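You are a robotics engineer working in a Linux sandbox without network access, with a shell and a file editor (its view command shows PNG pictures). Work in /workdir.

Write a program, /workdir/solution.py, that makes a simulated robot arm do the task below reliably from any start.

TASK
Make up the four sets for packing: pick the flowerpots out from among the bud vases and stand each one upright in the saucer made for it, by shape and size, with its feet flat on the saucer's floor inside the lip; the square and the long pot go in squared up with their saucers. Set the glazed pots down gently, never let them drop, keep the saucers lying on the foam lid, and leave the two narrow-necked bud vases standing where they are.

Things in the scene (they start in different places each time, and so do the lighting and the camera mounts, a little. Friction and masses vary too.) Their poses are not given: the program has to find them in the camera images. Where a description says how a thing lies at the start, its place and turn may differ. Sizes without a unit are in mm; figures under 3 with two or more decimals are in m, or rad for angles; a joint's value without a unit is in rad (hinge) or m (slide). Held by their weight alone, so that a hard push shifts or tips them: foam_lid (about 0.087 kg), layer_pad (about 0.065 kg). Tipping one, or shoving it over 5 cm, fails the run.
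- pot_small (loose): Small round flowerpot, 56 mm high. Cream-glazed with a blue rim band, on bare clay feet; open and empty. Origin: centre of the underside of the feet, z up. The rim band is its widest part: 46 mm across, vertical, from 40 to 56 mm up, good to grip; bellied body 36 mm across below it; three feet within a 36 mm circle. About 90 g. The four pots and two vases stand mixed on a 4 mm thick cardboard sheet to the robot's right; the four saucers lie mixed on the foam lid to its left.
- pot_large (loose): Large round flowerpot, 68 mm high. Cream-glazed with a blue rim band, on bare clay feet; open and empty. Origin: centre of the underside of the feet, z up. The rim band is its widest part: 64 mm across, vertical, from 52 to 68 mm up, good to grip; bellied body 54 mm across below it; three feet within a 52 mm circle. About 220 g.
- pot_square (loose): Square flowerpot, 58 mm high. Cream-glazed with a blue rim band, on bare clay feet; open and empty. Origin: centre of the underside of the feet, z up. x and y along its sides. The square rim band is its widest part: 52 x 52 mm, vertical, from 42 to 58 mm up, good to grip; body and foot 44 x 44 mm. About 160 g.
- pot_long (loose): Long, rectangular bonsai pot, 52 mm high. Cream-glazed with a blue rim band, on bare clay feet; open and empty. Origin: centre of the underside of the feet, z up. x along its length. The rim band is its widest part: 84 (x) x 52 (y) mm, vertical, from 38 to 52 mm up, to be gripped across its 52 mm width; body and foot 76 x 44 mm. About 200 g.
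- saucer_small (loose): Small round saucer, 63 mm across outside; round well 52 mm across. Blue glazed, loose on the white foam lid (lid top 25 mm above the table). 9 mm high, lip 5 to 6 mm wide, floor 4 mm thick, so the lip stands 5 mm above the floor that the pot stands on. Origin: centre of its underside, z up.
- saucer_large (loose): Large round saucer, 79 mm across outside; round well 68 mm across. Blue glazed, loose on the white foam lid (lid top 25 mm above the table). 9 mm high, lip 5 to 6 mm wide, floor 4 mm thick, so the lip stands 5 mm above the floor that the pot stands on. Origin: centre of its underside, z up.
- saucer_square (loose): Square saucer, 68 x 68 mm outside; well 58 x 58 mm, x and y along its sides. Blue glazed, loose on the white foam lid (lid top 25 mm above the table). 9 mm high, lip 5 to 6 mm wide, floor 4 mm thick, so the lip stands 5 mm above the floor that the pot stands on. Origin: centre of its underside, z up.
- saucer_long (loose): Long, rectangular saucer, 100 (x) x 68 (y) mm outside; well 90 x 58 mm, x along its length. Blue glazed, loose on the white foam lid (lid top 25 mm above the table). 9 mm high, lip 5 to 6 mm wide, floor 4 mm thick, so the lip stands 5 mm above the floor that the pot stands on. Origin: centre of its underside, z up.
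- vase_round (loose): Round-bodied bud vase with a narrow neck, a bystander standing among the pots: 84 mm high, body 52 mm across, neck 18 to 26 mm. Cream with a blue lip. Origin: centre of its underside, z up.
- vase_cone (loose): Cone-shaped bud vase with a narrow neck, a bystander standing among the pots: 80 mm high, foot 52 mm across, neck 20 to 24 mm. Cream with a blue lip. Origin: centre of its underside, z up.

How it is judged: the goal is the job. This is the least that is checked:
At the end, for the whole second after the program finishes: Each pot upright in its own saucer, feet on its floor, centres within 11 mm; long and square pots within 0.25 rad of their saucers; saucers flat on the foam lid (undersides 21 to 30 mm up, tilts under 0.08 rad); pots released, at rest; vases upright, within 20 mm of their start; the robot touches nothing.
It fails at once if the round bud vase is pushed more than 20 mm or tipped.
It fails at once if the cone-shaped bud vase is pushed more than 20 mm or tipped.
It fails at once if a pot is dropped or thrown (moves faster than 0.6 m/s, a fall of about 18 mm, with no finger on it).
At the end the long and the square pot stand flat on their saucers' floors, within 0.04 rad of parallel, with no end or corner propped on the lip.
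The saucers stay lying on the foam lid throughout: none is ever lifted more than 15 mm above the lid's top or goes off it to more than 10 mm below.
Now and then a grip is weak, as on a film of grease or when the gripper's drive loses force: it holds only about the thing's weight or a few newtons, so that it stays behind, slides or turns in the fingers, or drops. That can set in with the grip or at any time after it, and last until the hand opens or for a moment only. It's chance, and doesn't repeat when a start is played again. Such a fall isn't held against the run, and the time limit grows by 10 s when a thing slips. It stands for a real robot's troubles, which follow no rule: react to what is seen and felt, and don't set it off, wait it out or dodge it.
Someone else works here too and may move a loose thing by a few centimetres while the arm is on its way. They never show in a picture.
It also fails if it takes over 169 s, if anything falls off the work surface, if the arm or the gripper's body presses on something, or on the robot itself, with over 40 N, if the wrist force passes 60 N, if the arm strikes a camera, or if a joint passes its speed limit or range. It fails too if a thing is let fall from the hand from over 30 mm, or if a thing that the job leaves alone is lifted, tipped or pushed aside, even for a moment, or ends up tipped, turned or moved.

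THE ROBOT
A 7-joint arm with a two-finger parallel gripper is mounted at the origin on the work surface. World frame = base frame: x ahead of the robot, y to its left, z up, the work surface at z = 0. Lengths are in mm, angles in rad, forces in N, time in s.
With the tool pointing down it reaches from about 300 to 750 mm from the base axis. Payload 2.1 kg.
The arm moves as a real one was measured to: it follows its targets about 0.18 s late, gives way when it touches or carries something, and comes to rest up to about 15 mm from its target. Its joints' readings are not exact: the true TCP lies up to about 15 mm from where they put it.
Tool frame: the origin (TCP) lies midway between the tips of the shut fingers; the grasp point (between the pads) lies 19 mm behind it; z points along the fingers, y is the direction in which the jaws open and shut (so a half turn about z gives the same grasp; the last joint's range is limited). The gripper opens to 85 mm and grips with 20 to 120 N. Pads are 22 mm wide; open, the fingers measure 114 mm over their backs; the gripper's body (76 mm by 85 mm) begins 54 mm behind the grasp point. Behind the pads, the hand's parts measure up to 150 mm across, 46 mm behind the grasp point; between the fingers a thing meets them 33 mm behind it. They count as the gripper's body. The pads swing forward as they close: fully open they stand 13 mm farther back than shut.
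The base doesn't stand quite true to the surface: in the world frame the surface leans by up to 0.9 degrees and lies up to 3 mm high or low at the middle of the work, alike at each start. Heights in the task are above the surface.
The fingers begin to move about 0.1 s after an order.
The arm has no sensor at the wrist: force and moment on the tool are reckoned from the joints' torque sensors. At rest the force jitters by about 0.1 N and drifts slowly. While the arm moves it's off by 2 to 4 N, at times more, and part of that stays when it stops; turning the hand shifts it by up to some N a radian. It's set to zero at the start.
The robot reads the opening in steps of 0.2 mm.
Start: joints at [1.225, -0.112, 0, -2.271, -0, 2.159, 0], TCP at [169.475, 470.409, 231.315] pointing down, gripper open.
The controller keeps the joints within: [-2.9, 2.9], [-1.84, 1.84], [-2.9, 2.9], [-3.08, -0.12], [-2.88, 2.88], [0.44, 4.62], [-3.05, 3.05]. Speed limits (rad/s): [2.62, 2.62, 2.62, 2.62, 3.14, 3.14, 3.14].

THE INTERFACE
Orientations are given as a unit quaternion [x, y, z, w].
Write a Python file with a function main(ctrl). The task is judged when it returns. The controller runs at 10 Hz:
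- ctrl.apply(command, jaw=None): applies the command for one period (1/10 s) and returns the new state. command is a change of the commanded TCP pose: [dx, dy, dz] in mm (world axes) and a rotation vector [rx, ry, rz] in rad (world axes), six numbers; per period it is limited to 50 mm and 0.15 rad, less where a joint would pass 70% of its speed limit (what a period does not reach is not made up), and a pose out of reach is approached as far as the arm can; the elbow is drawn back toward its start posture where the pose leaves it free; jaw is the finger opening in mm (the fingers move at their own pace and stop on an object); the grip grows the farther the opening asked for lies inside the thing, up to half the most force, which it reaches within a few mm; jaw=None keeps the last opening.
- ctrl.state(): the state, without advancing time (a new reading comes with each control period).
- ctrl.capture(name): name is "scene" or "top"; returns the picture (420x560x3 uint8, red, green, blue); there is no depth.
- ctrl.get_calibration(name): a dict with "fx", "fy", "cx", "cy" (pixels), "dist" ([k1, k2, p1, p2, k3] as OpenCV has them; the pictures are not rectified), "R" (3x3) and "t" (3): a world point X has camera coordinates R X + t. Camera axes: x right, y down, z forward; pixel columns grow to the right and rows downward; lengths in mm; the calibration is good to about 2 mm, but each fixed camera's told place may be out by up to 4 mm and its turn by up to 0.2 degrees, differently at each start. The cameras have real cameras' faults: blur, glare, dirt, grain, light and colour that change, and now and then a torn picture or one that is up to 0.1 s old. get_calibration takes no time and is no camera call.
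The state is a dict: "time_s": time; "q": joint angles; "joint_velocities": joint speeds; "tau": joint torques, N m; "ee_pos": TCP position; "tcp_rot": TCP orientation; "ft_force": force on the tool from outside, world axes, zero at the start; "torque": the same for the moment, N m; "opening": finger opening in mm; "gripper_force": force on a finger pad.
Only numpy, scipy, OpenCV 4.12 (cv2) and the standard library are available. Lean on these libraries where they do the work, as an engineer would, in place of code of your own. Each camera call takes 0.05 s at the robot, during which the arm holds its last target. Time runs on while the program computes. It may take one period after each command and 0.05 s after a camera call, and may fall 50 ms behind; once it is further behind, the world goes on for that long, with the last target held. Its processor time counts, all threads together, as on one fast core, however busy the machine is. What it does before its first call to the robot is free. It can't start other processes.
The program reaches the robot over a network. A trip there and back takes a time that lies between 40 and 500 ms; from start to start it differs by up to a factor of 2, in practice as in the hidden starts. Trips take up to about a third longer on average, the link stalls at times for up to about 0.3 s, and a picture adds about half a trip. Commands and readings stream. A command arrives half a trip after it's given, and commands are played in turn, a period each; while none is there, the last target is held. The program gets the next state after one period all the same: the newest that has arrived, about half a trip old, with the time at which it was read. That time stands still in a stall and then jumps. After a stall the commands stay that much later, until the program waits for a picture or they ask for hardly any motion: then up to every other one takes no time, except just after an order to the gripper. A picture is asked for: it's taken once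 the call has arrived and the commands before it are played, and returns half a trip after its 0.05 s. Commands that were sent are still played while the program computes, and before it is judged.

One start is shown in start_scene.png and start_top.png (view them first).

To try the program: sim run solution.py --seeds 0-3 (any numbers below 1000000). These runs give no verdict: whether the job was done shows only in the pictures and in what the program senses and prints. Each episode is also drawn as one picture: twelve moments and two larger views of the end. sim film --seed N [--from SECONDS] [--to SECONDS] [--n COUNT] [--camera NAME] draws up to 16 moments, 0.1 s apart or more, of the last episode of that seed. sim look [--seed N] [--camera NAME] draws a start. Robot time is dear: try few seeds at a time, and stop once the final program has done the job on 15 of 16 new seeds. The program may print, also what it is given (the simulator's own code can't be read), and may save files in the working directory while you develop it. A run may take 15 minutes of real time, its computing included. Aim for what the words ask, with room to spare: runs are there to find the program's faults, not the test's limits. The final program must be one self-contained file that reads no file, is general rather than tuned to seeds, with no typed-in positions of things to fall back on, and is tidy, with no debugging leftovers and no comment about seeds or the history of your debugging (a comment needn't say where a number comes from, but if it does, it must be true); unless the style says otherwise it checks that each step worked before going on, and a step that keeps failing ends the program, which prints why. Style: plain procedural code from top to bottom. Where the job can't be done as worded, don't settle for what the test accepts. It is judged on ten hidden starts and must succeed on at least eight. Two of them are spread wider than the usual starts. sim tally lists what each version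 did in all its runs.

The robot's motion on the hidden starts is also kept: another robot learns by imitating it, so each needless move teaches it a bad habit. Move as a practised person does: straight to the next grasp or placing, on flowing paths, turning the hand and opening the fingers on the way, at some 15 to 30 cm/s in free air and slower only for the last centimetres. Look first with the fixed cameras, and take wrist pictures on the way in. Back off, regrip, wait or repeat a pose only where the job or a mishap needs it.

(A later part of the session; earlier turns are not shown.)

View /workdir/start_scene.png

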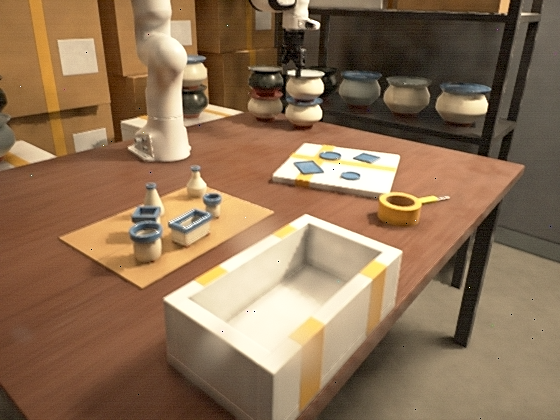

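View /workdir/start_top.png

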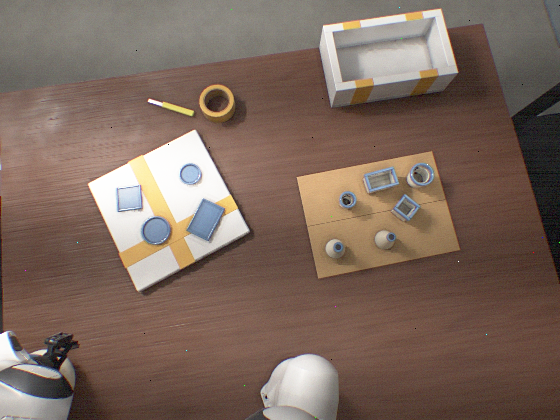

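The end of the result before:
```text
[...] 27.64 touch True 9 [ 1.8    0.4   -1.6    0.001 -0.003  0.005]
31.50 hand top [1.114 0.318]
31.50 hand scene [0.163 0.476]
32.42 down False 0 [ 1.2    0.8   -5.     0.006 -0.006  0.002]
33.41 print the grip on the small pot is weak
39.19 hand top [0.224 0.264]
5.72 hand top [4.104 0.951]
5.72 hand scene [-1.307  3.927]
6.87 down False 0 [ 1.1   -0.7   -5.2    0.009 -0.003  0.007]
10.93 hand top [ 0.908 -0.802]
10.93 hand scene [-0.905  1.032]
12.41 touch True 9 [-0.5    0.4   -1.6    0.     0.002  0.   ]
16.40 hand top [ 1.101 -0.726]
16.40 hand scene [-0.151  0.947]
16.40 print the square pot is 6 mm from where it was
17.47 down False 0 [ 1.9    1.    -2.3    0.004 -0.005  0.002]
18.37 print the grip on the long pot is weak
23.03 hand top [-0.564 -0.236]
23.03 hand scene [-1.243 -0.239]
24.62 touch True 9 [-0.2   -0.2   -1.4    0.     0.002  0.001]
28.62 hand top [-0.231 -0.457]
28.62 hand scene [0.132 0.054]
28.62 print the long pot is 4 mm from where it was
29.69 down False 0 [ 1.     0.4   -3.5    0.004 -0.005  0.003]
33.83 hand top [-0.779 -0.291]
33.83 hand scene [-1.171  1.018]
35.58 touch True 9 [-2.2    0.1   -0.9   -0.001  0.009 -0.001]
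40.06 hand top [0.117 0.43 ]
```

```bash
cd /workdir && wc -l solution.py && sed -n 1,460p solution.py
```

```bash
cd /workdir && sed -n 461,1000p solution.py
```

```text
1157 solution.py
"""Stand four flowerpots in their saucers and leave the two bud vases alone.

Things are found by laying their known outlines on the edges in the two fixed cameras. The same is
done for the robot's own wrist cap (top camera) and gripper (scene camera), and one Kalman filter
turns all of it into joint errors, camera errors and the poses of the things.

Units are mm, rad, N and s. Poses are 4x4 matrices in the frame of the work surface. The hand's
frame has its origin at the TCP, z up along the gripper and y along the jaws.
"""
from itertools import permutations
from types import SimpleNamespace

import cv2
import numpy as np
from scipy.spatial.transform import Rotation

cv2.setNumThreads(1)

# The things. "half" and "body" are half sizes of the blue band and of what is below it,
# "band" is the height at which the blue begins.
POTS = {
    "long": dict(round=False, half=(42, 26), body=(38, 22), band=38, height=52, weight=2.0),
    "large": dict(round=True, half=(32, 32), body=(27, 27), band=52, height=68, weight=2.2),
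    "square": dict(round=False, half=(26, 26), body=(22, 22), band=42, height=58, weight=1.6),
    "small": dict(round=True, half=(23, 23), body=(18, 18), band=40, height=56, weight=0.9),
}
SAUCERS = {"long": (50, 34), "large": (39.5, 39.5), "square": (34, 34), "small": (31.5, 31.5)}
VASE = dict(round=True, half=(12.5, 12.5), body=(26, 26), band=74, height=82)
SHEET, LID, FLOOR = 4.0, 25.0, 4.0
WORK_AREA = np.array([[200.0, -620.0], [740.0, 620.0]])

# The arm's geometry: (a, d, quarter turns of twist) per link, and the dark cap on link 6.
LINKS = [(0, 333, 0), (0, 0, -1), (0, 316, 1), (82.5, 0, 1), (-82.5, 384, -1), (0, 0, 1), (88, 0, 1)]
TOOL = 280.4
FLIP = np.diag([1.0, -1.0, -1.0, 1.0])
CAP_CENTRE, CAP_RADII, CAP_SLANT = (88.0, 72.4, 1.0), (34.0, 33.0), 0.25

# The arm's behaviour, fitted to recorded motion (N m, N m/rad and N m/mm^2).
FRICTION = np.array([0.83, 0.83, 0.65, 1.12, 1.6, 0.72, 0.27])
JOINT_STIFFNESS = np.diag([120, 42, 200, 24, 67, 50, 4.3])
TOOL_STIFFNESS = np.diag([260e-6] * 3 + [8] * 3)
ELBOW_PULL = np.array([0, 0, 0.065, 0, 0.065, 0, 0])

# Calibration from which the filter starts, and the lenses' colour fringes.
JOINT_ERRORS = (0.0015, 0.006, 0.002, -0.0073, 0.0067, -0.0165, 0.0)
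SURFACE_LIFT_AND_LEAN = (0.8, -0.004, 0.0099)
FRINGE = {"top": 0.003, "scene": 0.0}

# Where the filter keeps what. Four numbers per thing follow: x, y, z and yaw, in the hand's frame if held.
JOINTS, SURFACE = np.arange(7), np.arange(7, 10)
CAMERAS = {"top": np.arange(10, 16), "scene": np.arange(16, 22)}

PERIOD = 0.1
SPEED, CLIMB_SPEED, TOUCH_SPEED, TURN_RATE = 270.0, 160.0, 20.0, 1.1
GRIP_DEPTH = 22.0  # of the fingertips below a pot's rim
REACH_BELOW = 13.0  # the expected floor, when feeling for it
FIRM_GRIP = 30.0
CELL = 2.0  # of the plan views in which things are searched for
TRIES = 4


class Failure(Exception):
    """A step keeps failing."""


class Slip(Exception):
    """The pot has left the fingers."""


# ---------------------------------------------------------------- geometry

def pose(position, yaw=0.0):
    c, s = np.cos(yaw), np.sin(yaw)
    x, y, z = position
    return np.array([[c, -s, 0, x], [s, c, 0, y], [0, 0, 1, z], [0, 0, 0, 1]])


def yaw_of(T):
    return np.arctan2(T[1, 0], T[0, 0])


def bearing_of(T):
    return np.arctan2(T[1, 3], T[0, 3])


def wrap(angle, period=2 * np.pi):
    return (angle + period / 2) % period - period / 2


def turn(rotvec):
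    return cv2.Rodrigues(np.array(rotvec, float))[0]


def placed(T, points):
    return np.asarray(points, float) @ T[:3, :3].T + T[:3, 3]


def difference(A, B):
    """The shift and rotation vector that take pose B to pose A."""
    return np.r_[A[:3, 3] - B[:3, 3], Rotation.from_matrix(A[:3, :3] @ B[:3, :3].T).as_rotvec()]


def nudged(T, change):
    out = T.copy()
    out[:3, 3] += change[:3]
    out[:3, :3] = turn(change[3:]) @ T[:3, :3]
    return out


def frames(q):
    """The seven link frames and the hand's frame."""
    T, out = np.eye(4), []
    for (a, d, twist), angle in zip(LINKS, q):
        c, s, ca, sa = np.cos(angle), np.sin(angle), 1 - abs(twist), twist
        T = T @ np.array([[c, -s, 0, a], [s * ca, c * ca, -sa, -d * sa], [s * sa, c * sa, ca, d * ca], [0, 0, 0, 1]])
        out.append(T)
    return out + [T @ pose((0, 0, TOOL)) @ FLIP]


def jacobian(links):
    axes = np.array([T[:3, 2] for T in links[:7]])
    levers = links[-1][:3, 3] - np.array([T[:3, 3] for T in links[:7]])
    return np.c_[np.cross(axes, levers), axes].T


def ring(is_round, half, z):
    angles = np.arange(24) * np.pi / 12
    xy = np.c_[np.cos(angles), np.sin(angles)] if is_round else np.array([[1, 1], [-1, 1], [-1, -1], [1, -1]])
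    return np.c_[xy * half, np.full(len(xy), z)]


def prism(is_round, half, bottom, top):
    return np.r_[ring(is_round, half, bottom), ring(is_round, half, top)]


def bar(a, b, radius, half_width):
    """A finger link between the points a and b of the hand's y-z plane."""
    disc = ring(True, radius, 0)[::3, :2]
    return np.vstack([np.c_[np.full(16, x), np.r_[a + disc, b + disc]] for x in (-half_width, half_width)])


def tip_height(opening):
    """How far the fingertips stand back from the TCP."""
    return 57.5 - np.sqrt(57.5 ** 2 - (opening / 2 - 5.7) ** 2)


def gripper_parts(opening):
    """Convex pieces of the gripper: five per finger, the pad first, then the palm and the mount."""
    y, tip = opening / 2, tip_height(opening)
    knuckle, drive, pivot = np.array([[13.2, 101.7], [30.6, 107.7], [y + 7.5, tip + 44.2]])
    heel = pivot + (18, 6.5)
    span = np.linalg.norm(heel - drive)
    u = (heel - drive) / span
    along = (31.8 ** 2 - 48 ** 2 + span ** 2) / (2 * span)
    elbow = drive + along * u + np.sqrt(31.8 ** 2 - along ** 2) * np.array([-u[1], u[0]])
    finger = [prism(False, (11, 4.25), tip, tip + 39) + (0, y + 4.25, 0),
              bar(knuckle, pivot, 4, 15), bar(drive, elbow, 4, 4), bar(elbow, heel, 4.5, 13),
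              np.r_[bar(heel, pivot, 5, 13), bar(pivot, pivot - (2, 10), 4, 11)]]
    palm = np.r_[ring(False, (12, 33), 127), ring(False, (18, 33), 102), ring(False, (18, 25), 80)]
    return finger + [part * (1, -1, 1) for part in finger] + [palm, prism(True, 37.5, 127, 173.4)]


def cap_rim():
    u, v, _ = ring(True, CAP_RADII, 0).T
    return np.c_[u * np.cos(CAP_SLANT), -u * np.sin(CAP_SLANT), v] + CAP_CENTRE


def arm_parts(links):
    """Capsules that enclose the arm."""
    circle = ring(True, 1, 0)[::2]
    ball = np.r_[circle, circle[:, [0, 2, 1]], circle[:, [2, 0, 1]]]
    bones = [(1, (0, 0, 0), 2, (0, 0, 0), 95), (2, (0, 0, 0), 3, (0, 0, 0), 105),
             (3, (-82.5, 0, 0), 4, (0, 0, -200), 75), (4, (0, 20, -200), 4, (0, 75, 0), 65),
             (4, (0, 0, 0), 6, (0, 0, 0), 62), (6, (0, 0, -55), 6, (0, 0, 80), 55), (6, (0, 0, 80), 6, (45, 45, 80), 40)]
    return [np.r_[placed(links[i], a) + r * ball, placed(links[j], b) + r * ball] for i, a, j, b, r in bones]


def symmetry(thing):
    return np.pi / 2 if thing.half[0] == thing.half[1] else np.pi


def solids(thing):
    """Upright prisms (half sizes, bottom, top) that enclose a thing, the blue one last."""
    if thing.role == "vase":
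        return [(thing.body, 0, 42), ((19, 19), 42, 58), ((13, 13), 58, 84)]
    if thing.role == "pot":
        return [(thing.body, 0, thing.band), (thing.half, thing.band, thing.height)]
    return [(thing.half, 0, thing.height)]


def side_gap(is_round, half, points):
    """Level distance from points to the side of an upright prism at the origin."""
    if is_round:
        return np.linalg.norm(points[..., :2], axis=-1) - half[0]
    beyond = np.abs(points[..., :2]) - half
    return np.linalg.norm(np.maximum(beyond, 0), axis=-1) + np.minimum(beyond.max(-1), 0)


# ---------------------------------------------------------------- what is known

def make_things():
    """The things, in the order in which they are searched for.

    "base" is the height that a thing stands at, "views" counts the pictures that went into its pose,
    "usual" is how well it has matched in the scene camera, and "confirmed" says that the top camera
    has just had a second look at it.
    """
    specs = [dict(pot, role="pot", kind=kind, base=SHEET, wall=6) for kind, pot in POTS.items()]
    specs += [dict(role="saucer", kind=kind, round=POTS[kind]["round"], half=half, body=half, band=0, height=9,
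                   base=LID, wall=0) for kind, half in SAUCERS.items()]
    specs += [dict(VASE, role="vase", kind=kind, base=SHEET, wall=5) for kind in ("first", "second")]
    return [SimpleNamespace(**spec, name=f"{spec['kind']} {spec['role']}", slots=22 + 4 * i + np.arange(4),
                            lost=True, held=False, seated=False, felt_floor=False, confirmed=False, usual=0.0,
                            views=dict(top=0, scene=0))
            for i, spec in enumerate(specs)]


def make_job(ctrl):
    things, state = make_things(), ctrl.state()
    blank = np.zeros(4 * len(things))
    spread = np.r_[[0.004] * 7, 1.5, 0.003, 0.002, ([2.5] * 3 + [0.0022] * 3) * 2, blank]
    start = frames(state["q"])[-1]
    return SimpleNamespace(
        ctrl=ctrl, state=state, calibration={name: ctrl.get_calibration(name) for name in CAMERAS},
        things=things, pots={t.kind: t for t in things if t.role == "pot"},
        saucers={t.kind: t for t in things if t.role == "saucer"},
        x=np.r_[JOINT_ERRORS, SURFACE_LIFT_AND_LEAN, np.zeros(12), blank], P=np.diag(spread ** 2),
        command=start, wanted=start, push=np.zeros(7), holding=None, grip_width=0.0, weakened=False)


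def to_surface(x):
    """The transform from the robot's base to the work surface."""
    lift, lean_x, lean_y = x[SURFACE]
    T = pose((0, 0, 500 * lean_x - lift))
    T[:3, :3] = turn((-lean_y, lean_x, 0))
    return T


def true_frames(x, q):
    T = to_surface(x)
    return [T @ link for link in frames(q + x[JOINTS])]


def hand_pose(job, x=None, q=None):
    return true_frames(job.x if x is None else x, job.state["q"] if q is None else q)[-1]


def thing_pose(job, thing, x=None, q=None):
    values = (job.x if x is None else x)[thing.slots]
    T = pose(values[:3], values[3])
    return hand_pose(job, x, q) @ T if thing.held else T


def camera(job, name, x=None):
    x = job.x if x is None else x
    told, error, T = job.calibration[name], x[CAMERAS[name]], to_surface(x)
    return dict(told, R=told["R"] @ turn(error[3:]) @ T[:3, :3].T, eye=placed(T, error[:3] - told["R"].T @ told["t"]))


def project(cam, points):
    local = (np.asarray(points, float) - cam["eye"]) @ cam["R"].T
    u = local[..., :2] / local[..., 2:]
    r2 = (u * u).sum(-1, keepdims=True)
    k1, k2, _, _, k3 = cam["dist"]
    return u * (1 + r2 * (k1 + r2 * (k2 + r2 * k3))) * (cam["fx"], cam["fy"]) + (cam["cx"], cam["cy"])


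def linearise(job, function, slots):
    value = function(job.x)
    H = np.zeros((len(value), len(job.x)))
    for i in slots:
        x = job.x.copy()
        x[i] += 1e-5
        H[:, i] = (function(x) - value) / 1e-5
    return value, H


def fuse(job, function, slots, measured, noise):
    """Kalman update with a measurement of function(x). Doubtful ones count less, wild ones are refused."""
    value, H = linearise(job, function, slots)
    surprise = measured - value
    S = H @ job.P @ H.T + noise
    doubt = np.sqrt(surprise @ np.linalg.solve(S, surprise))
    if doubt > 4.5:
        return False
    S += noise * max(doubt ** 2 / 4 - 1, 0)
    gain = job.P @ H.T @ np.linalg.inv(S)
    job.x = job.x + gain @ surprise
    job.P = job.P - gain @ S @ gain.T
    return True


def restate(job, thing, function, spread):
    """Replace a thing's pose by function(x), give or take spread."""
    value, H = linearise(job, function, np.r_[JOINTS, SURFACE, thing.slots])
    F = np.eye(len(job.x))
    F[thing.slots] = H
    job.x[thing.slots] = value
    job.P = F @ job.P @ F.T
    job.P[thing.slots, thing.slots] += np.square(spread)
    thing.views, thing.confirmed = dict(top=0, scene=0), False


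# ---------------------------------------------------------------- outlines in pictures

def hull(cam, points):
    return cv2.convexHull(project(cam, points).astype(np.float32))[:, 0].astype(float)


def sides(polygon):
    along = np.roll(polygon, -1, 0) - polygon
    length = np.linalg.norm(along, axis=1) + 1e-9
    return along, length, np.c_[along[:, 1], -along[:, 0]] / length[:, None]


def border(polygon, spacing=1.0):
    """Evenly spaced points on a convex polygon, and the outward normals there."""
    along, length, normals = sides(polygon)
    ends = np.cumsum(length)
    s = np.arange(spacing / 2, ends[-1], spacing)
    i = np.searchsorted(ends, s)
    return polygon[i] + along[i] * (1 - (ends[i] - s) / length[i])[:, None], normals[i]


def outside(points, polygons, margin):
    free = np.ones(len(points), bool)
    for polygon in polygons:
        normals = sides(polygon)[2]
        free &= (points @ normals.T - (polygon * normals).sum(1)).max(1) > margin
    return free


def silhouette(polygons):
    """The border of a union of convex polygons."""
    points, normals = [], []
    for i, polygon in enumerate(polygons):
        p, n = border(polygon)
        keep = outside(np.r_[p + 0.3 * n, p + 2.5 * n], polygons[:i] + polygons[i + 1:], 0).reshape(2, -1).all(0)
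        points.append(p[keep])
        normals.append(n[keep])
    return np.vstack(points), np.vstack(normals)


def gradient(channel, blur=0.8):
    channel = cv2.GaussianBlur(channel, (0, 0), blur)
    return cv2.merge([cv2.Sobel(channel, -1, 1, 0, scale=1 / 8), cv2.Sobel(channel, -1, 0, 1, scale=1 / 8)])


def directions(edges, grain):
    """Gradients scaled to unit length where they stand out from the grain."""
    return edges / np.sqrt(edges[..., 0] ** 2 + edges[..., 1] ** 2 + np.float32(grain ** 2))[..., None]


def sample(field, points):
    return cv2.remap(field, points.astype(np.float32), None, cv2.INTER_LINEAR)


def develop(name, image):
    """Clean a picture of dead pixels and colour fringes. Warmth (red less blue) shows the blue glaze in any light."""
    median = cv2.medianBlur(image, 3)
    red, green, blue = cv2.split(np.where(cv2.absdiff(image, median) > 90, median, image).astype(np.float32))
    rows, cols = red.shape
    red, blue = [cv2.warpAffine(channel, cv2.getRotationMatrix2D(((cols - 1) / 2, (rows - 1) / 2), 0, scale),
                                (cols, rows), borderMode=cv2.BORDER_REPLICATE)
                 for channel, scale in ((red, 1 - FRINGE[name]), (blue, 1 + FRINGE[name]))]
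    colour_edges = gradient(red - blue)
    return SimpleNamespace(name=name, warmth=red - blue, colour_edges=colour_edges,
                           light_edges=gradient((red + green + blue) / 3), mixed_edges=gradient(red - blue / 2),
                           grain=1.0 + 1.5 * np.median(np.abs(colour_edges[::4, ::4])))


def take_picture(job, name):
    picture = develop(name, job.ctrl.capture(name))
    job.state = job.ctrl.state()
    picture.q, picture.opening = job.state["q"], job.state["opening"]
    picture.drift = PERIOD * np.linalg.norm(jacobian(frames(picture.q))[:3] @ job.state["joint_velocities"])
    return picture


def draw_shapes(job, picture):
    """Note where in a picture the robot and the things are expected."""
    cam, links = camera(job, picture.name), true_frames(job.x, picture.q)
    picture.gripper = [hull(cam, placed(links[-1], part)) for part in gripper_parts(picture.opening)]
    picture.arm = [hull(cam, part) for part in arm_parts(links)] if picture.name == "top" else []
    picture.shapes, picture.depth = {}, {}
    for thing in job.things:
        if not thing.lost:
            T = thing_pose(job, thing, q=picture.q)
            picture.shapes[thing.name] = [hull(cam, placed(T, prism(thing.round, *solid))) for solid in solids(thing)]
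            picture.depth[thing.name] = np.linalg.norm(T[:2, 3] - cam["eye"][:2])


def best_shift(picture, edges, covers, points, normals, spread):
    """The whole-pixel shift, within three spreads, that best lays an outline on the uncovered edges.

    Also returns the score there (1 is perfect) and which of the points are uncovered.
    """
    mask = np.ones(picture.warmth.shape, np.float32)
    for polygon in covers:
        cv2.fillConvexPoly(mask, np.round(polygon * 16).astype(np.int32), 0, shift=4)
    mask = cv2.erode(mask, np.ones((3, 3)))
    shifts = np.stack(np.meshgrid(*[np.arange(-r, r + 1) for r in np.ceil(3 * spread)]), -1).reshape(-1, 2)
    stride = 1 + len(points) // 130
    at = shifts[:, None] + points[::stride]
    free = sample(mask, at)
    agreement = np.einsum("spk,pk->sp", directions(sample(edges, at), picture.grain), normals[::stride])
    scores = (agreement * free).sum(1) / np.maximum(free.sum(1), 0.4 * free.shape[1])
    best = (scores - 0.02 * ((shifts / spread) ** 2).sum(1)).argmax()
    return shifts[best], scores[best], sample(mask, (points + shifts[best])[None])[0] > 0.5


def snap(edges, points, normals, shift, modes):
    """Robust sub-pixel fit of an outline: its shift, then the amounts of further modes, and their covariance."""
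    A = np.c_[normals, modes]
    fit = np.r_[shift, np.zeros(A.shape[1] - 2)]
    prior = np.diag([1e-3, 1e-3] + [1.0] * (A.shape[1] - 2))
    t = np.linspace(-2, 2, 17)
    for scale in (1.0, 1.0, 0.5, 0.5):
        at = points + fit[:2] + (A[:, 2:] @ fit[2:])[:, None] * normals
        profile = np.einsum("ptk,pk->pt", sample(edges, at[:, None] + t[:, None] * normals[:, None]), normals)
        peak = np.maximum(profile.max(1), 1e-3)
        bump = np.maximum(profile - 0.6 * peak[:, None], 0)
        offset = bump @ t / (bump.sum(1) + 1e-9)
        weight = np.minimum(peak / np.median(peak), 1) ** 2 * (np.abs(t[profile.argmax(1)]) < 2) * (peak > 0.5)
        weight /= 1 + (offset / scale) ** 2
        H = A.T @ (A * weight[:, None]) + prior
        fit += np.linalg.solve(H, A.T @ (weight * offset) - prior[:, 2:] @ fit[2:])
    return fit, 0.6 ** 2 * np.linalg.inv(H)


# ---------------------------------------------------------------- measuring things and the hand

def covers_of(job, picture, thing):
    """What may hide a thing or be mistaken for it."""
    covers = picture.gripper + picture.arm
    for other in job.things:
        if other is thing or other.lost or (other.role == "saucer" and other.kind == thing.kind):
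            continue
        nearer = thing.role == "saucer" or picture.depth[other.name] < picture.depth[thing.name]
        covers = covers + (picture.shapes[other.name] if nearer else picture.shapes[other.name][-1:])
    return covers


def measure_thing(job, picture, thing, spread):
    """Fit the blue part of a thing near where it is expected. None if it is mostly hidden."""
    cam, T = camera(job, picture.name), thing_pose(job, thing, q=picture.q)
    edges, bottom = picture.colour_edges, thing.band + 5  # the lowest of the glaze is too dark to look blue
    if picture.name == "scene" and thing.role == "saucer":  # seen flat it mirrors the light, but is darker than the lid
        edges, bottom = picture.mixed_edges, 0
    points, normals = border(hull(cam, placed(T, prism(thing.round, thing.half, bottom, thing.height))))
    inner, middle = np.zeros(len(points)), (0, 0, (bottom + thing.height) / 2)
    if picture.name == "top" and thing.wall:
        p, n = border(hull(cam, placed(T, ring(thing.round, np.subtract(thing.half, thing.wall + 1.5), thing.height))))
        points, normals, inner = np.r_[points, p], np.r_[normals, -n], np.r_[inner, np.ones(len(p))]
        middle = (0, 0, thing.height - 2)
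    shift, score, free = best_shift(picture, edges, covers_of(job, picture, thing), points, normals, np.array(spread))
    if free.mean() < 0.35:
        return None
    centre = project(cam, placed(T, middle))
    lever = points - centre
```

```text
    turning = 0.2 * (lever[:, 1] * normals[:, 0] - lever[:, 0] * normals[:, 1])
    with_yaw = picture.name == "top" and not thing.round
    fit, cov = snap(edges, points[free], normals[free], shift, np.c_[1 - inner, inner, turning * with_yaw][free])
    return SimpleNamespace(score=score, share=free.mean(), shift=fit[:2], pixel=centre + fit[:2], cov=cov[:2, :2],
                           middle=middle, yaw=yaw_of(T) + 0.2 * fit[4] if with_yaw else None,
                           yaw_variance=0.2 ** 2 * cov[4, 4])


def fuse_thing(job, picture, thing, seen):
    def pixel(x):
        return project(camera(job, picture.name, x), placed(thing_pose(job, thing, x), seen.middle))

    slots = np.r_[CAMERAS[picture.name], SURFACE, thing.slots]
    # Further pictures of the same view repeat its bias, so they count less.
    bias = np.array((0.2, 0.2) if picture.name == "top" else (0.25, 0.3)) * (1 + thing.views[picture.name])
    if not fuse(job, pixel, slots, seen.pixel, seen.cov + np.diag((bias / seen.share) ** 2)):
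        return False
    if seen.yaw is not None:
        fuse(job, lambda x: x[thing.slots[3:]], thing.slots[3:], seen.yaw, np.eye(1) * (seen.yaw_variance + 0.006 ** 2))
    thing.views[picture.name] += 1
    return True


def hand_outline(job, picture):
    """The outline of the wrist cap (top camera) or of the gripper (scene camera), and what covers it."""
    cam, links = camera(job, picture.name), true_frames(job.x, picture.q)
    if picture.name == "top":
        return *border(hull(cam, placed(links[5], cap_rim()))), []
    points, normals = silhouette(picture.gripper)
    covers = [hull(cam, placed(links[-1], prism(True, 45, 174, 230)))]
    to_eye = cam["eye"] - links[-1][:3, 3]
    for thing in job.things:
        if thing.held:
            near_pad = picture.gripper[0 if links[-1][:3, 1] @ to_eye > 0 else 5]
            keep = outside(points, picture.shapes[thing.name], 1.5) | ~outside(points, [near_pad], 0.1)
            points, normals = points[keep], normals[keep]
        elif thing.role != "saucer" and not thing.lost and picture.depth[thing.name] < np.hypot(*to_eye[:2]) + 40:
            covers += picture.shapes[thing.name]
    return points, normals, covers


def sight_hand(job, picture):
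    """Correct the joints' readings by where a picture shows the hand."""
    link, middle, bias = (5, CAP_CENTRE, (0.35, 0.3)) if picture.name == "top" else (-1, (0, 0, 70), (0.3, 0.6))

    def pixel(x):
        return project(camera(job, picture.name, x), placed(true_frames(x, picture.q)[link], middle))

    slots = np.r_[JOINTS, SURFACE, CAMERAS[picture.name]]
    expected, H = linearise(job, pixel, slots)
    points, normals, covers = hand_outline(job, picture)
    spread = np.sqrt(np.diag(H @ job.P @ H.T) + 0.7 ** 2) * (1.8 if picture.name == "top" else 1)
    shift, score, free = best_shift(picture, picture.light_edges, covers, points, normals, spread)
    if score < 0.45 or free.sum() < 40:
        return
    fit, cov = snap(picture.light_edges, points[free], normals[free], shift, np.ones(free.sum()))
    noise = cov[:2, :2] + np.diag((np.multiply(bias, 0.8) / score) ** 2 + (picture.drift / 2) ** 2)
    if not fuse(job, pixel, slots, expected + fit[:2], noise) and score > 0.85:
        # A clear sighting that does not fit means that the joints are farther off than was thought.
        job.P[JOINTS, JOINTS] += 0.006 ** 2
        fuse(job, pixel, slots, expected + fit[:2], noise)


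# ---------------------------------------------------------------- finding things

def stencil(is_round, half, wall, yaw):
    """The edge directions of a blue shape seen from above; a wall makes it a ring."""
    n = int(np.hypot(*half) / CELL) + 3
    out, count = np.zeros((2 * n + 1, 2 * n + 1, 2), np.float32), 0
    for size, sign in [(np.add(half, 1), 1)] + [(np.subtract(half, wall + 0.5), -1)] * (wall > 0):
        points, normals = border(placed(pose((0, 0, 0), yaw), ring(is_round, size, 0))[:, :2] / CELL + n, 0.5)
        col, row = np.round(points).astype(int).T
        np.add.at(out, (row, col), sign * normals)
        count += len(points)
    return out / count


def plan_view(job, top, area, height):
    """The top picture's edge directions, laid out on a level plane."""
    X, Y = np.meshgrid(*[np.arange(low, high, CELL) for low, high in area.T])
    plan = sample(top.warmth, project(camera(job, "top"), np.dstack([X, Y, np.full_like(X, height)])))
    return cv2.split(directions(gradient(plan, 1.0), top.grain))


def match(plan, template):
    return sum(cv2.filter2D(plan[k], -1, template[..., k], borderType=cv2.BORDER_CONSTANT) for k in (0, 1))


def search(job, top, thing, area):
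    """The best (score, xy, yaw) for an upright thing in an area, away from the other things."""
    plan = plan_view(job, top, area, thing.base + thing.height - 3)
    free = np.ones(plan[0].shape, np.float32)
    for other in job.things:
        stacked = (thing.role, other.role) == ("pot", "saucer") or (other.seated and other.kind == thing.kind)
        if not (other is thing or other.lost or other.held or stacked):
            col, row = (job.x[other.slots[:2]] - area[0]) / CELL
            cv2.circle(free, (int(col), int(row)), int((min(other.body) + min(thing.body) - 6) / CELL), 0, -1)
    best = (-1.0, None, 0.0)
    for yaw in [0.0] if thing.round else np.arange(0, symmetry(thing) - 0.01, np.pi / 16):
        scores = match(plan, stencil(thing.round, thing.half, thing.wall, yaw))
        if thing.role == "vase":
            belly = match(plan_view(job, top, area, thing.base + 18), stencil(True, thing.body, 0, 0.0))
            scores = 0.6 * scores + 0.5 * cv2.dilate(belly, np.ones((5, 5)))
        _, score, _, cell = cv2.minMaxLoc(scores * free)
        if score > best[0]:
            best = (score, area[0] + np.array(cell) * CELL, yaw)
    return best


def area_around(points, margin):
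    return np.array([np.min(points, 0) - margin, np.max(points, 0) + margin])


def locate(job, top, thing, area, least, height_spread=0.4):
    """Search an area for a thing and take up its pose afresh. False if nothing scores the least."""
    score, xy, yaw = search(job, top, thing, area)
    if score < least:
        return False
    restate(job, thing, lambda x: np.r_[xy, thing.base, yaw], (15, 15, height_spread, 0.2))
    thing.lost = False
    draw_shapes(job, top)
    seen = measure_thing(job, top, thing, (1, 1))
    if seen and seen.yaw is not None:
        job.x[thing.slots[3]] = seen.yaw
        seen = measure_thing(job, top, thing, (1, 1))
    if seen:
        fuse_thing(job, top, thing, seen)
    return True


def follow(job, top, thing):
    """Find a partly covered thing again, within a few centimetres and not much turned."""
    seen = measure_thing(job, top, thing, (7, 7))
    if not seen or seen.score < 0.8:
        return False
    restate(job, thing, lambda x: x[thing.slots], (30, 30, 0, 0.2))
    return fuse_thing(job, top, thing, seen)


def first_find(job, top, thing, least):
    """Look for a thing on its own side of the robot, and then some way over the middle."""
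    (near, right), (far, left) = WORK_AREA
    if thing.role == "vase":
        area = area_around([job.x[pot.slots[:2]] for pot in job.pots.values()], 250)
        return locate(job, top, thing, np.minimum(area, (far, left)), least)
    own, wider = [(right, 40), (right, 180)] if thing.role == "pot" else [(0, left), (-130, left)]
    return (locate(job, top, thing, np.c_[(near, far), own], 0.8)
            or locate(job, top, thing, np.c_[(near, far + 40), wider], least))


def survey(job):
    """Find everything from above, then tie the scene camera and the hand to it."""
    missing = list(job.things)
    for least in (0.78, 0.72, 0.66, 0.6, 0.55, 0.5, 0.5, 0.5):
        top = take_picture(job, "top")
        while missing and first_find(job, top, missing[0], least):
            missing.pop(0)
        if not missing:
            break
    else:
        raise Failure(f"cannot find the {missing[0].name}")
    scene, spread = take_picture(job, "scene"), 1.8
    for thing in [*job.saucers.values(), *job.pots.values()]:
        draw_shapes(job, scene)
        seen = measure_thing(job, scene, thing, (spread, spread))
        if seen and seen.score > 0.55 and seen.share > 0.6 and fuse_thing(job, scene, thing, seen):
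            spread, thing.usual = 0.7, seen.score
    sight_hand(job, scene)


def check_from_top(job, top):
    """Bring every standing thing in view up to date. Returns the names of those that were seen."""
    sighted = []
    draw_shapes(job, top)
    for thing in job.things:
        under_pot = thing.role == "saucer" and job.pots[thing.kind].seated
        seen = None if thing.held or thing.lost else measure_thing(job, top, thing, (1, 1))
        if not seen or seen.share < (0.5 if under_pot else 0.75):
            continue
        before = job.x[thing.slots[:2]]
        if seen.score > 0.55 and np.hypot(*seen.shift) < (2.5 if thing.role == "vase" else 1.5):
            if thing.views["top"] < 2 and thing.role != "vase":
                fuse_thing(job, top, thing, seen)
            sighted.append(thing.name)
        elif locate(job, top, thing, area_around([before], 130), 0.72) or under_pot and follow(job, top, thing):
            print(f"the {thing.name} is {np.linalg.norm(job.x[thing.slots[:2]] - before):.0f} mm from where it was")
            sighted.append(thing.name)
    return sighted


def look(job):
    """Take a picture with each camera while the hand is poised. Returns the scene picture."""
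    top, scene = take_picture(job, "top"), take_picture(job, "scene")
    sight_hand(job, top)
    draw_shapes(job, scene)
    sight_hand(job, scene)
    check_from_top(job, top)
    draw_shapes(job, scene)
    return scene


def still_there(job, scene, thing):
    """Whether the thing under the hand, which only the scene camera can see, has stayed put."""
    confirmed, thing.confirmed = thing.confirmed, False
    if confirmed:
        return True
    near, wide = measure_thing(job, scene, thing, (0.6, 0.6)), measure_thing(job, scene, thing, (9, 4))
    if wide and np.abs(wide.shift).max() > 2 and wide.score > max(0.6, near.score + 0.12 if near else 0):
        return False
    if not near or near.share < 0.55:
        return True
    if near.score < 0.6 * thing.usual:
        return False
    return near.score < 0.6 or np.abs(near.shift).max() < 1.4 and fuse_thing(job, scene, thing, near)


# ---------------------------------------------------------------- moving

def stiffness(J):
    return JOINT_STIFFNESS + J.T @ TOOL_STIFFNESS @ J


def load_torque(job, J):
    return (job.holding.weight if job.holding else 0.0) * J[2] / 1000


def send(job, change, jaw):
    job.state = job.ctrl.apply(change, jaw)
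    job.command = nudged(job.command, change)
    if job.holding and job.state["opening"] < job.grip_width - 3:
        raise Slip
    if job.holding and job.state["gripper_force"] < FIRM_GRIP:
        job.weakened = True


def step(job, goal, jaw=None):
    """One period toward a pose. The arm is soft, so the order leads by what friction and the load hold back."""
    q = job.state["q"]
    links = frames(q)
    J = jacobian(links)
    inverse = np.linalg.pinv(J)
    wanted = links[-1] @ np.linalg.inv(hand_pose(job)) @ goal
    motion = difference(wanted, job.wanted)
    joint_motion = inverse @ motion - (np.eye(7) - inverse @ J) @ (ELBOW_PULL * q)
    job.push += (FRICTION * np.sign(joint_motion) - job.push) * np.minimum(np.abs(joint_motion) / 0.004, 0.55)
    give = J @ np.linalg.solve(stiffness(J), job.push + load_torque(job, J))
    change = difference(nudged(wanted, give + 0.3 * motion), job.command)
    change /= max(1, np.linalg.norm(change[:3]) / 48, np.linalg.norm(change[3:]) / 0.145)
    job.wanted = wanted
    send(job, change, jaw)


def hold(job, jaw):
    send(job, np.zeros(6), jaw)


def start_from_rest(job):
    """Let the next motion begin from where the arm has really come to rest."""
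    links = frames(job.state["q"])
    J = jacobian(links)
    job.wanted = links[-1]
    job.push = stiffness(J) @ np.linalg.pinv(J) @ difference(job.command, links[-1]) - load_torque(job, J)


def goal_now(job):
    """The pose that was last asked for."""
    return hand_pose(job) @ np.linalg.inv(frames(job.state["q"])[-1]) @ job.wanted


def obstacles(job, but=None):
    return [(t, thing_pose(job, t)) for t in job.things if not (t.held or t.lost or t is but)]


def safe_height(job, xy):
    """The TCP heights at which the hand and its load pass well over everything, at the points xy."""
    tiers = [(62.0, 0.0), (78.0, -35.0)]  # radius, and depth below the TCP
    if job.holding:
        pot = job.holding
        tiers.append((pot.half[0] if pot.round else np.hypot(*pot.half), -job.x[pot.slots[2]]))
    height = np.zeros(len(xy))
    for thing, T in obstacles(job):
        local = placed(np.linalg.inv(T), np.c_[xy, np.zeros(len(xy))])
        for half, _, top in solids(thing):
            gap = side_gap(thing.round, half, local)
            for radius, depth in tiers:
                height = np.maximum(height, T[2, 3] + top + depth + 24 - 1.5 * np.maximum(gap - radius - 12, 0))
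    return height


def route(job, goal, rise):
    """Rows of (x, y, z, yaw), one per period: up by at least rise, in a low arc over the things, down to goal."""
    start = goal_now(job)
    a, b = start[:3, 3], goal[:3, 3]
    share = np.linspace(0, 1, 60)
    xy = a[:2] + share[:, None] * (b - a)[:2]
    radius = np.linalg.norm(xy, axis=1)
    xy *= np.maximum(1, min(370, radius[0], radius[-1]) / radius)[:, None]
    z = np.maximum(safe_height(job, xy), (a[2] + rise) * (1 - share) + b[2] * share)
    corners = cv2.convexHull(np.r_[np.c_[share, z], [[0, -1e3], [1, -1e3]]].astype(np.float32))[:, 0]
    arc = corners[corners[:, 1] > -1e3]
    z = np.interp(share, *arc[np.argsort(arc[:, 0])].T)
    first, last = [bearing_of(T) + wrap(yaw_of(T) - bearing_of(T)) for T in (start, goal)]
    path = np.vstack([np.r_[a, first], np.c_[xy, z, first + share * (last - first)], np.r_[b, last]])
    legs = np.diff(path, axis=0)
    seconds = np.max([np.linalg.norm(legs[:, :3], axis=1) / SPEED, np.abs(legs[:, 2]) / CLIMB_SPEED,
                      np.abs(legs[:, 3]) / TURN_RATE], axis=0)
    clock = np.r_[0, np.cumsum(seconds + 1e-6)]
    ticks = np.linspace(0, clock[-1], int(np.ceil(clock[-1] / PERIOD)) + 1)
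    window = np.hanning(9)[1:-1] / np.hanning(9).sum()
    return np.transpose([np.convolve(np.pad(np.interp(ticks, clock, column), (5, 8), "edge"), window, "valid")
                         for column in path.T])


def travel(job, goal, jaw=None, rise=0.0):
    """Move through free air, setting the fingers once they are clear."""
    path = route(job, goal, rise)
    for i, row in enumerate(path):
        step(job, pose(row[:3], row[3]), jaw if i > len(path) / 3 else None)


def ease(u):
    u = np.clip(u, 0, 1)
    return u * u * (3 - 2 * u)


def descend(job, goal, creep=0.0):
    """Line up with goal on the way down to it. Returns whether something stopped the hand.

    With creep, the hand feels for contact from that far above goal to REACH_BELOW under it.
    """
    start_from_rest(job)
    offset = difference(hand_pose(job), goal)
    drop, offset[2] = offset[2], 0
    aside = max(np.hypot(*offset[:2]), 150 * np.abs(offset[3:]).max())
    lining, delay, falling = 3 + aside / 3, max(aside - 4, 0) / 3, 4 + drop / 10
    trim, forces, heights, z, patience = np.zeros(6), [], [], drop, 12
    for i in range(1, 80):
        miss = difference(goal, hand_pose(job)) * (1, 1, 0, 1, 1, 1)
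        if i > lining + 4:
            trim += 0.15 * miss
        if not creep or z > creep + 0.5:
            z = drop + (creep - drop) * ease((i - delay) / falling)
        elif z > creep - 2.5 and np.hypot(*miss[:2]) > 2.5 and patience:
            patience -= 1
        else:
            z = max(z - TOUCH_SPEED * PERIOD, -REACH_BELOW)
        step(job, nudged(goal, offset * (1 - ease(i / lining)) + trim + (0, 0, z, 0, 0, 0)))
        forces.append(job.state["ft_force"][2])
        heights.append(hand_pose(job)[2, 3] - goal[2, 3])
        if i < 5:
            continue
        pressure = forces[-1] - np.median(forces[-12:-2])
        stalled = heights[-2] - heights[-1] < 0.8 and heights[-1] > z + 4
        if pressure > 7 or (creep and pressure > 3 and stalled):
            return True
        if creep and z <= -REACH_BELOW and i > delay + falling + 12 and heights[-5] - heights[-1] < 0.5:
            return True
        if not creep and i >= delay + falling + 1 and heights[-1] < 12:
            return False
    return True


def stand_clear(job, xy, radius):
    """Swing the arm just far enough aside for the top camera to see all within radius of xy."""
    cam, here = camera(job, "top"), goal_now(job)
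    spot = project(cam, ring(True, radius, 50) + np.r_[xy, 0])
    raised = pose(np.r_[here[:2, 3] * min(1, 600 / np.hypot(*here[:2, 3])), 175 if job.holding else 145], yaw_of(here))
    q = job.state["q"].copy()
    for _ in range(4):
        links = frames(q)
        q += np.linalg.pinv(jacobian(links)) @ difference(raised, links[-1])

    def cost(swing):
        links = frames(q + swing * np.eye(7)[0])
        parts = arm_parts(links) + [placed(links[-1], prism(True, 70, -40, 170))]
        return abs(swing) - 10 * outside(spot, [hull(cam, part) for part in parts], 2).mean()

    swing = min(np.arange(-0.9, 1.11, 0.08) - bearing_of(here), key=cost)
    travel(job, pose((0, 0, 0), swing) @ raised, rise=25)


def look_again(job, thing, xy):
    """Get out of the top camera's way and find a thing that should be near xy."""
    stand_clear(job, xy, 120 if thing.lost else 60 if thing.seated else 90)
    for attempt in range(TRIES):
        top = take_picture(job, "top")
        if thing.name in check_from_top(job, top):
            break
        if thing.lost and thing.role == "pot" and find_fallen(job, top, thing):
            break
        if attempt and not thing.lost and locate(job, top, thing, WORK_AREA, 0.72):
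            break
    else:
        raise Failure(f"cannot find the {thing.name} standing anywhere")
    thing.confirmed = True


def find_fallen(job, top, pot):
    """Find a pot that has landed on its feet. The scene camera tells at what height."""
    pot.base = LID / 2
    if not locate(job, top, pot, WORK_AREA, 0.72, height_spread=12):
        return False
    scene = take_picture(job, "scene")
    draw_shapes(job, scene)
    seen = measure_thing(job, scene, pot, (1.2, 3))
    if seen and seen.score > 0.6:
        fuse_thing(job, scene, pot, seen)
    pot.base = job.x[pot.slots[2]]
    restate(job, pot, lambda x: x[pot.slots], (0, 0, 3, 0))  # it may lean on something
    return True


# ---------------------------------------------------------------- planning

def jaw_for(pot, play):
    return min(2 * pot.half[1] + play, 85.0)


def grip_height(pot):
    """Height of the TCP above a pot's feet."""
    return pot.height - GRIP_DEPTH - tip_height(2 * pot.half[1])


def seat_pose(job, pot):
    return thing_pose(job, job.saucers[pot.kind]) @ pose((0, 0, FLOOR))


def finger_room(pot, T, yaws, play, others):
    """For each yaw, the room between the open fingers around a pot at T and anything else."""
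    points = np.vstack(gripper_parts(jaw_for(pot, play))[:10])
    points = points[points[:, 2] < 75] + (0, 0, grip_height(pot))
    clouds = np.array([placed(pose(T[:3, 3], yaw), points) for yaw in yaws])
    room = np.minimum(WORK_AREA[1, 0] - clouds[..., 0].max(1), 60)
    for thing, at in others:
        if thing.role != "saucer" and np.linalg.norm(at[:2, 3] - T[:2, 3]) < 170:
            local = placed(np.linalg.inv(at), clouds)
            for half, _, top in solids(thing):
                gap, above = side_gap(thing.round, half, local), local[..., 2] - top
                room = np.minimum(room, np.where(above > 0, np.hypot(np.maximum(gap, 0), above), gap).min(1))
    return room


def hand_yaws(pot, T):
    """The yaws at which the hand fits a pot at T, within the last joint's range."""
    yaws = np.arange(24) * np.pi / 12 if pot.round else yaw_of(T) + np.arange(0, 6.2, symmetry(pot))
    twist = wrap(yaws - bearing_of(T))
    return bearing_of(T) + twist[np.abs(twist) < 2.5]


def crowding(room):
    return (np.maximum(22 - room, 0) / 6) ** 2


def plan_grasp(job, pot, at_pick, at_place, yaw_now):
    """The hand's yaws for taking and for placing a pot: room for the fingers, and little turning."""
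    T, seat = thing_pose(job, pot), seat_pose(job, pot)
    picks, places = hand_yaws(pot, T), hand_yaws(pot, seat)
    room = finger_room(pot, T, picks, 26, at_pick)
    pick_cost = crowding(room) + 0.4 * np.abs(picks - yaw_now) + 0.15 * picks ** 2
    place_cost = crowding(finger_room(pot, seat, places, 18, at_place) + 4) + 0.1 * places ** 2
    cost = pick_cost[:, None] + place_cost + 0.4 * np.abs(places - picks[:, None])
    i, j = np.unravel_index(cost.argmin(), cost.shape)
    return SimpleNamespace(cost=cost[i, j], pick=picks[i], place=places[j],
                           jaw=jaw_for(pot, np.clip(room[i] + 14, 16, 26)))


def hidden_share(cam, thing, T, others):
    points, _ = border(hull(cam, placed(T, prism(thing.round, thing.half, thing.band, thing.height))), 3.0)
    nearer = [hull(cam, placed(at, prism(other.round, other.half, 0, other.height))) for other, at in others
              if np.linalg.norm(at[:3, 3] - cam["eye"]) < np.linalg.norm(T[:3, 3] - cam["eye"])]
    return 1 - outside(points, nearer, 1.5).mean()


def plan_order(job):
    """The order of pots that leaves most room for the fingers and keeps each target in the scene camera's view."""
    cam, costs = camera(job, "scene"), {}
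    vases = [(thing, T) for thing, T in obstacles(job) if thing.role == "vase"]

    def cost(kind, done):
        if (kind, done) not in costs:
            pot, saucer = job.pots[kind], job.saucers[kind]
            standing = [(p, thing_pose(job, p)) for k, p in job.pots.items() if k != kind and k not in done]
            seated = [(job.pots[k], seat_pose(job, job.pots[k])) for k in done]
            costs[kind, done] = (plan_grasp(job, pot, vases + standing, seated, 0.0).cost
                                 + 3 * hidden_share(cam, saucer, thing_pose(job, saucer), standing + seated)
                                 + 2 * hidden_share(cam, pot, thing_pose(job, pot), standing))
        return costs[kind, done]

    best = min(permutations(job.pots), key=lambda kinds: sum(cost(k, frozenset(kinds[:i])) for i, k in enumerate(kinds)))
    return [job.pots[kind] for kind in best]


# ---------------------------------------------------------------- taking and placing

def close_fingers(job, jaw):
    """Close until the fingers have stopped and their grip has built up."""
    widest, steady = job.state["opening"], 0
    for _ in range(20):
        before = job.state
        hold(job, jaw)
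        opening = job.state["opening"]
        widest = max(widest, opening)
        if job.state["time_s"] > before["time_s"] and opening < widest - 3:
            steady = steady + 1 if abs(opening - before["opening"]) < 0.5 else 0
        if steady >= (1 if job.state["gripper_force"] > FIRM_GRIP else 3):
            return


def open_fingers(job, jaw):
    """Open until the fingers are at least half way there."""
    start = job.state["opening"]
    for _ in range(15):
        hold(job, jaw)
        if job.state["opening"] > (start + jaw) / 2:
            return


def reach_for(job, pot, plan):
    """Bring the open fingers around a pot's band. False if the pot was not there."""
    T = thing_pose(job, pot)
    height = max(T[2, 3] + pot.height + 18, safe_height(job, T[None, :2, 3])[0] - 12)
    travel(job, pose(np.r_[T[:2, 3], height], plan.pick), plan.jaw)
    if not still_there(job, look(job), pot):
        print(f"the {pot.name} seems to have been moved")
        return False
    T = thing_pose(job, pot)
    yaw = plan.pick if pot.round else plan.pick + wrap(yaw_of(T) - plan.pick, symmetry(pot))
    if descend(job, pose(T[:3, 3] + (0, 0, grip_height(pot)), yaw)):
        print(f"the fingers met something on the way to the {pot.name}")
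        return False
    return True


def grip(job, pot, plan):
    """Close on a pot, once more if the grip is weak. False, with the fingers open, if the pot is not between them."""
    def in_hand(x):
        """The pads centre the pot between them and square it up."""
        T = np.linalg.inv(hand_pose(job, x)) @ thing_pose(job, pot, x)
        return np.array([T[0, 3], 0, T[2, 3], np.round(yaw_of(T) / (np.pi / 2)) * np.pi / 2])
```

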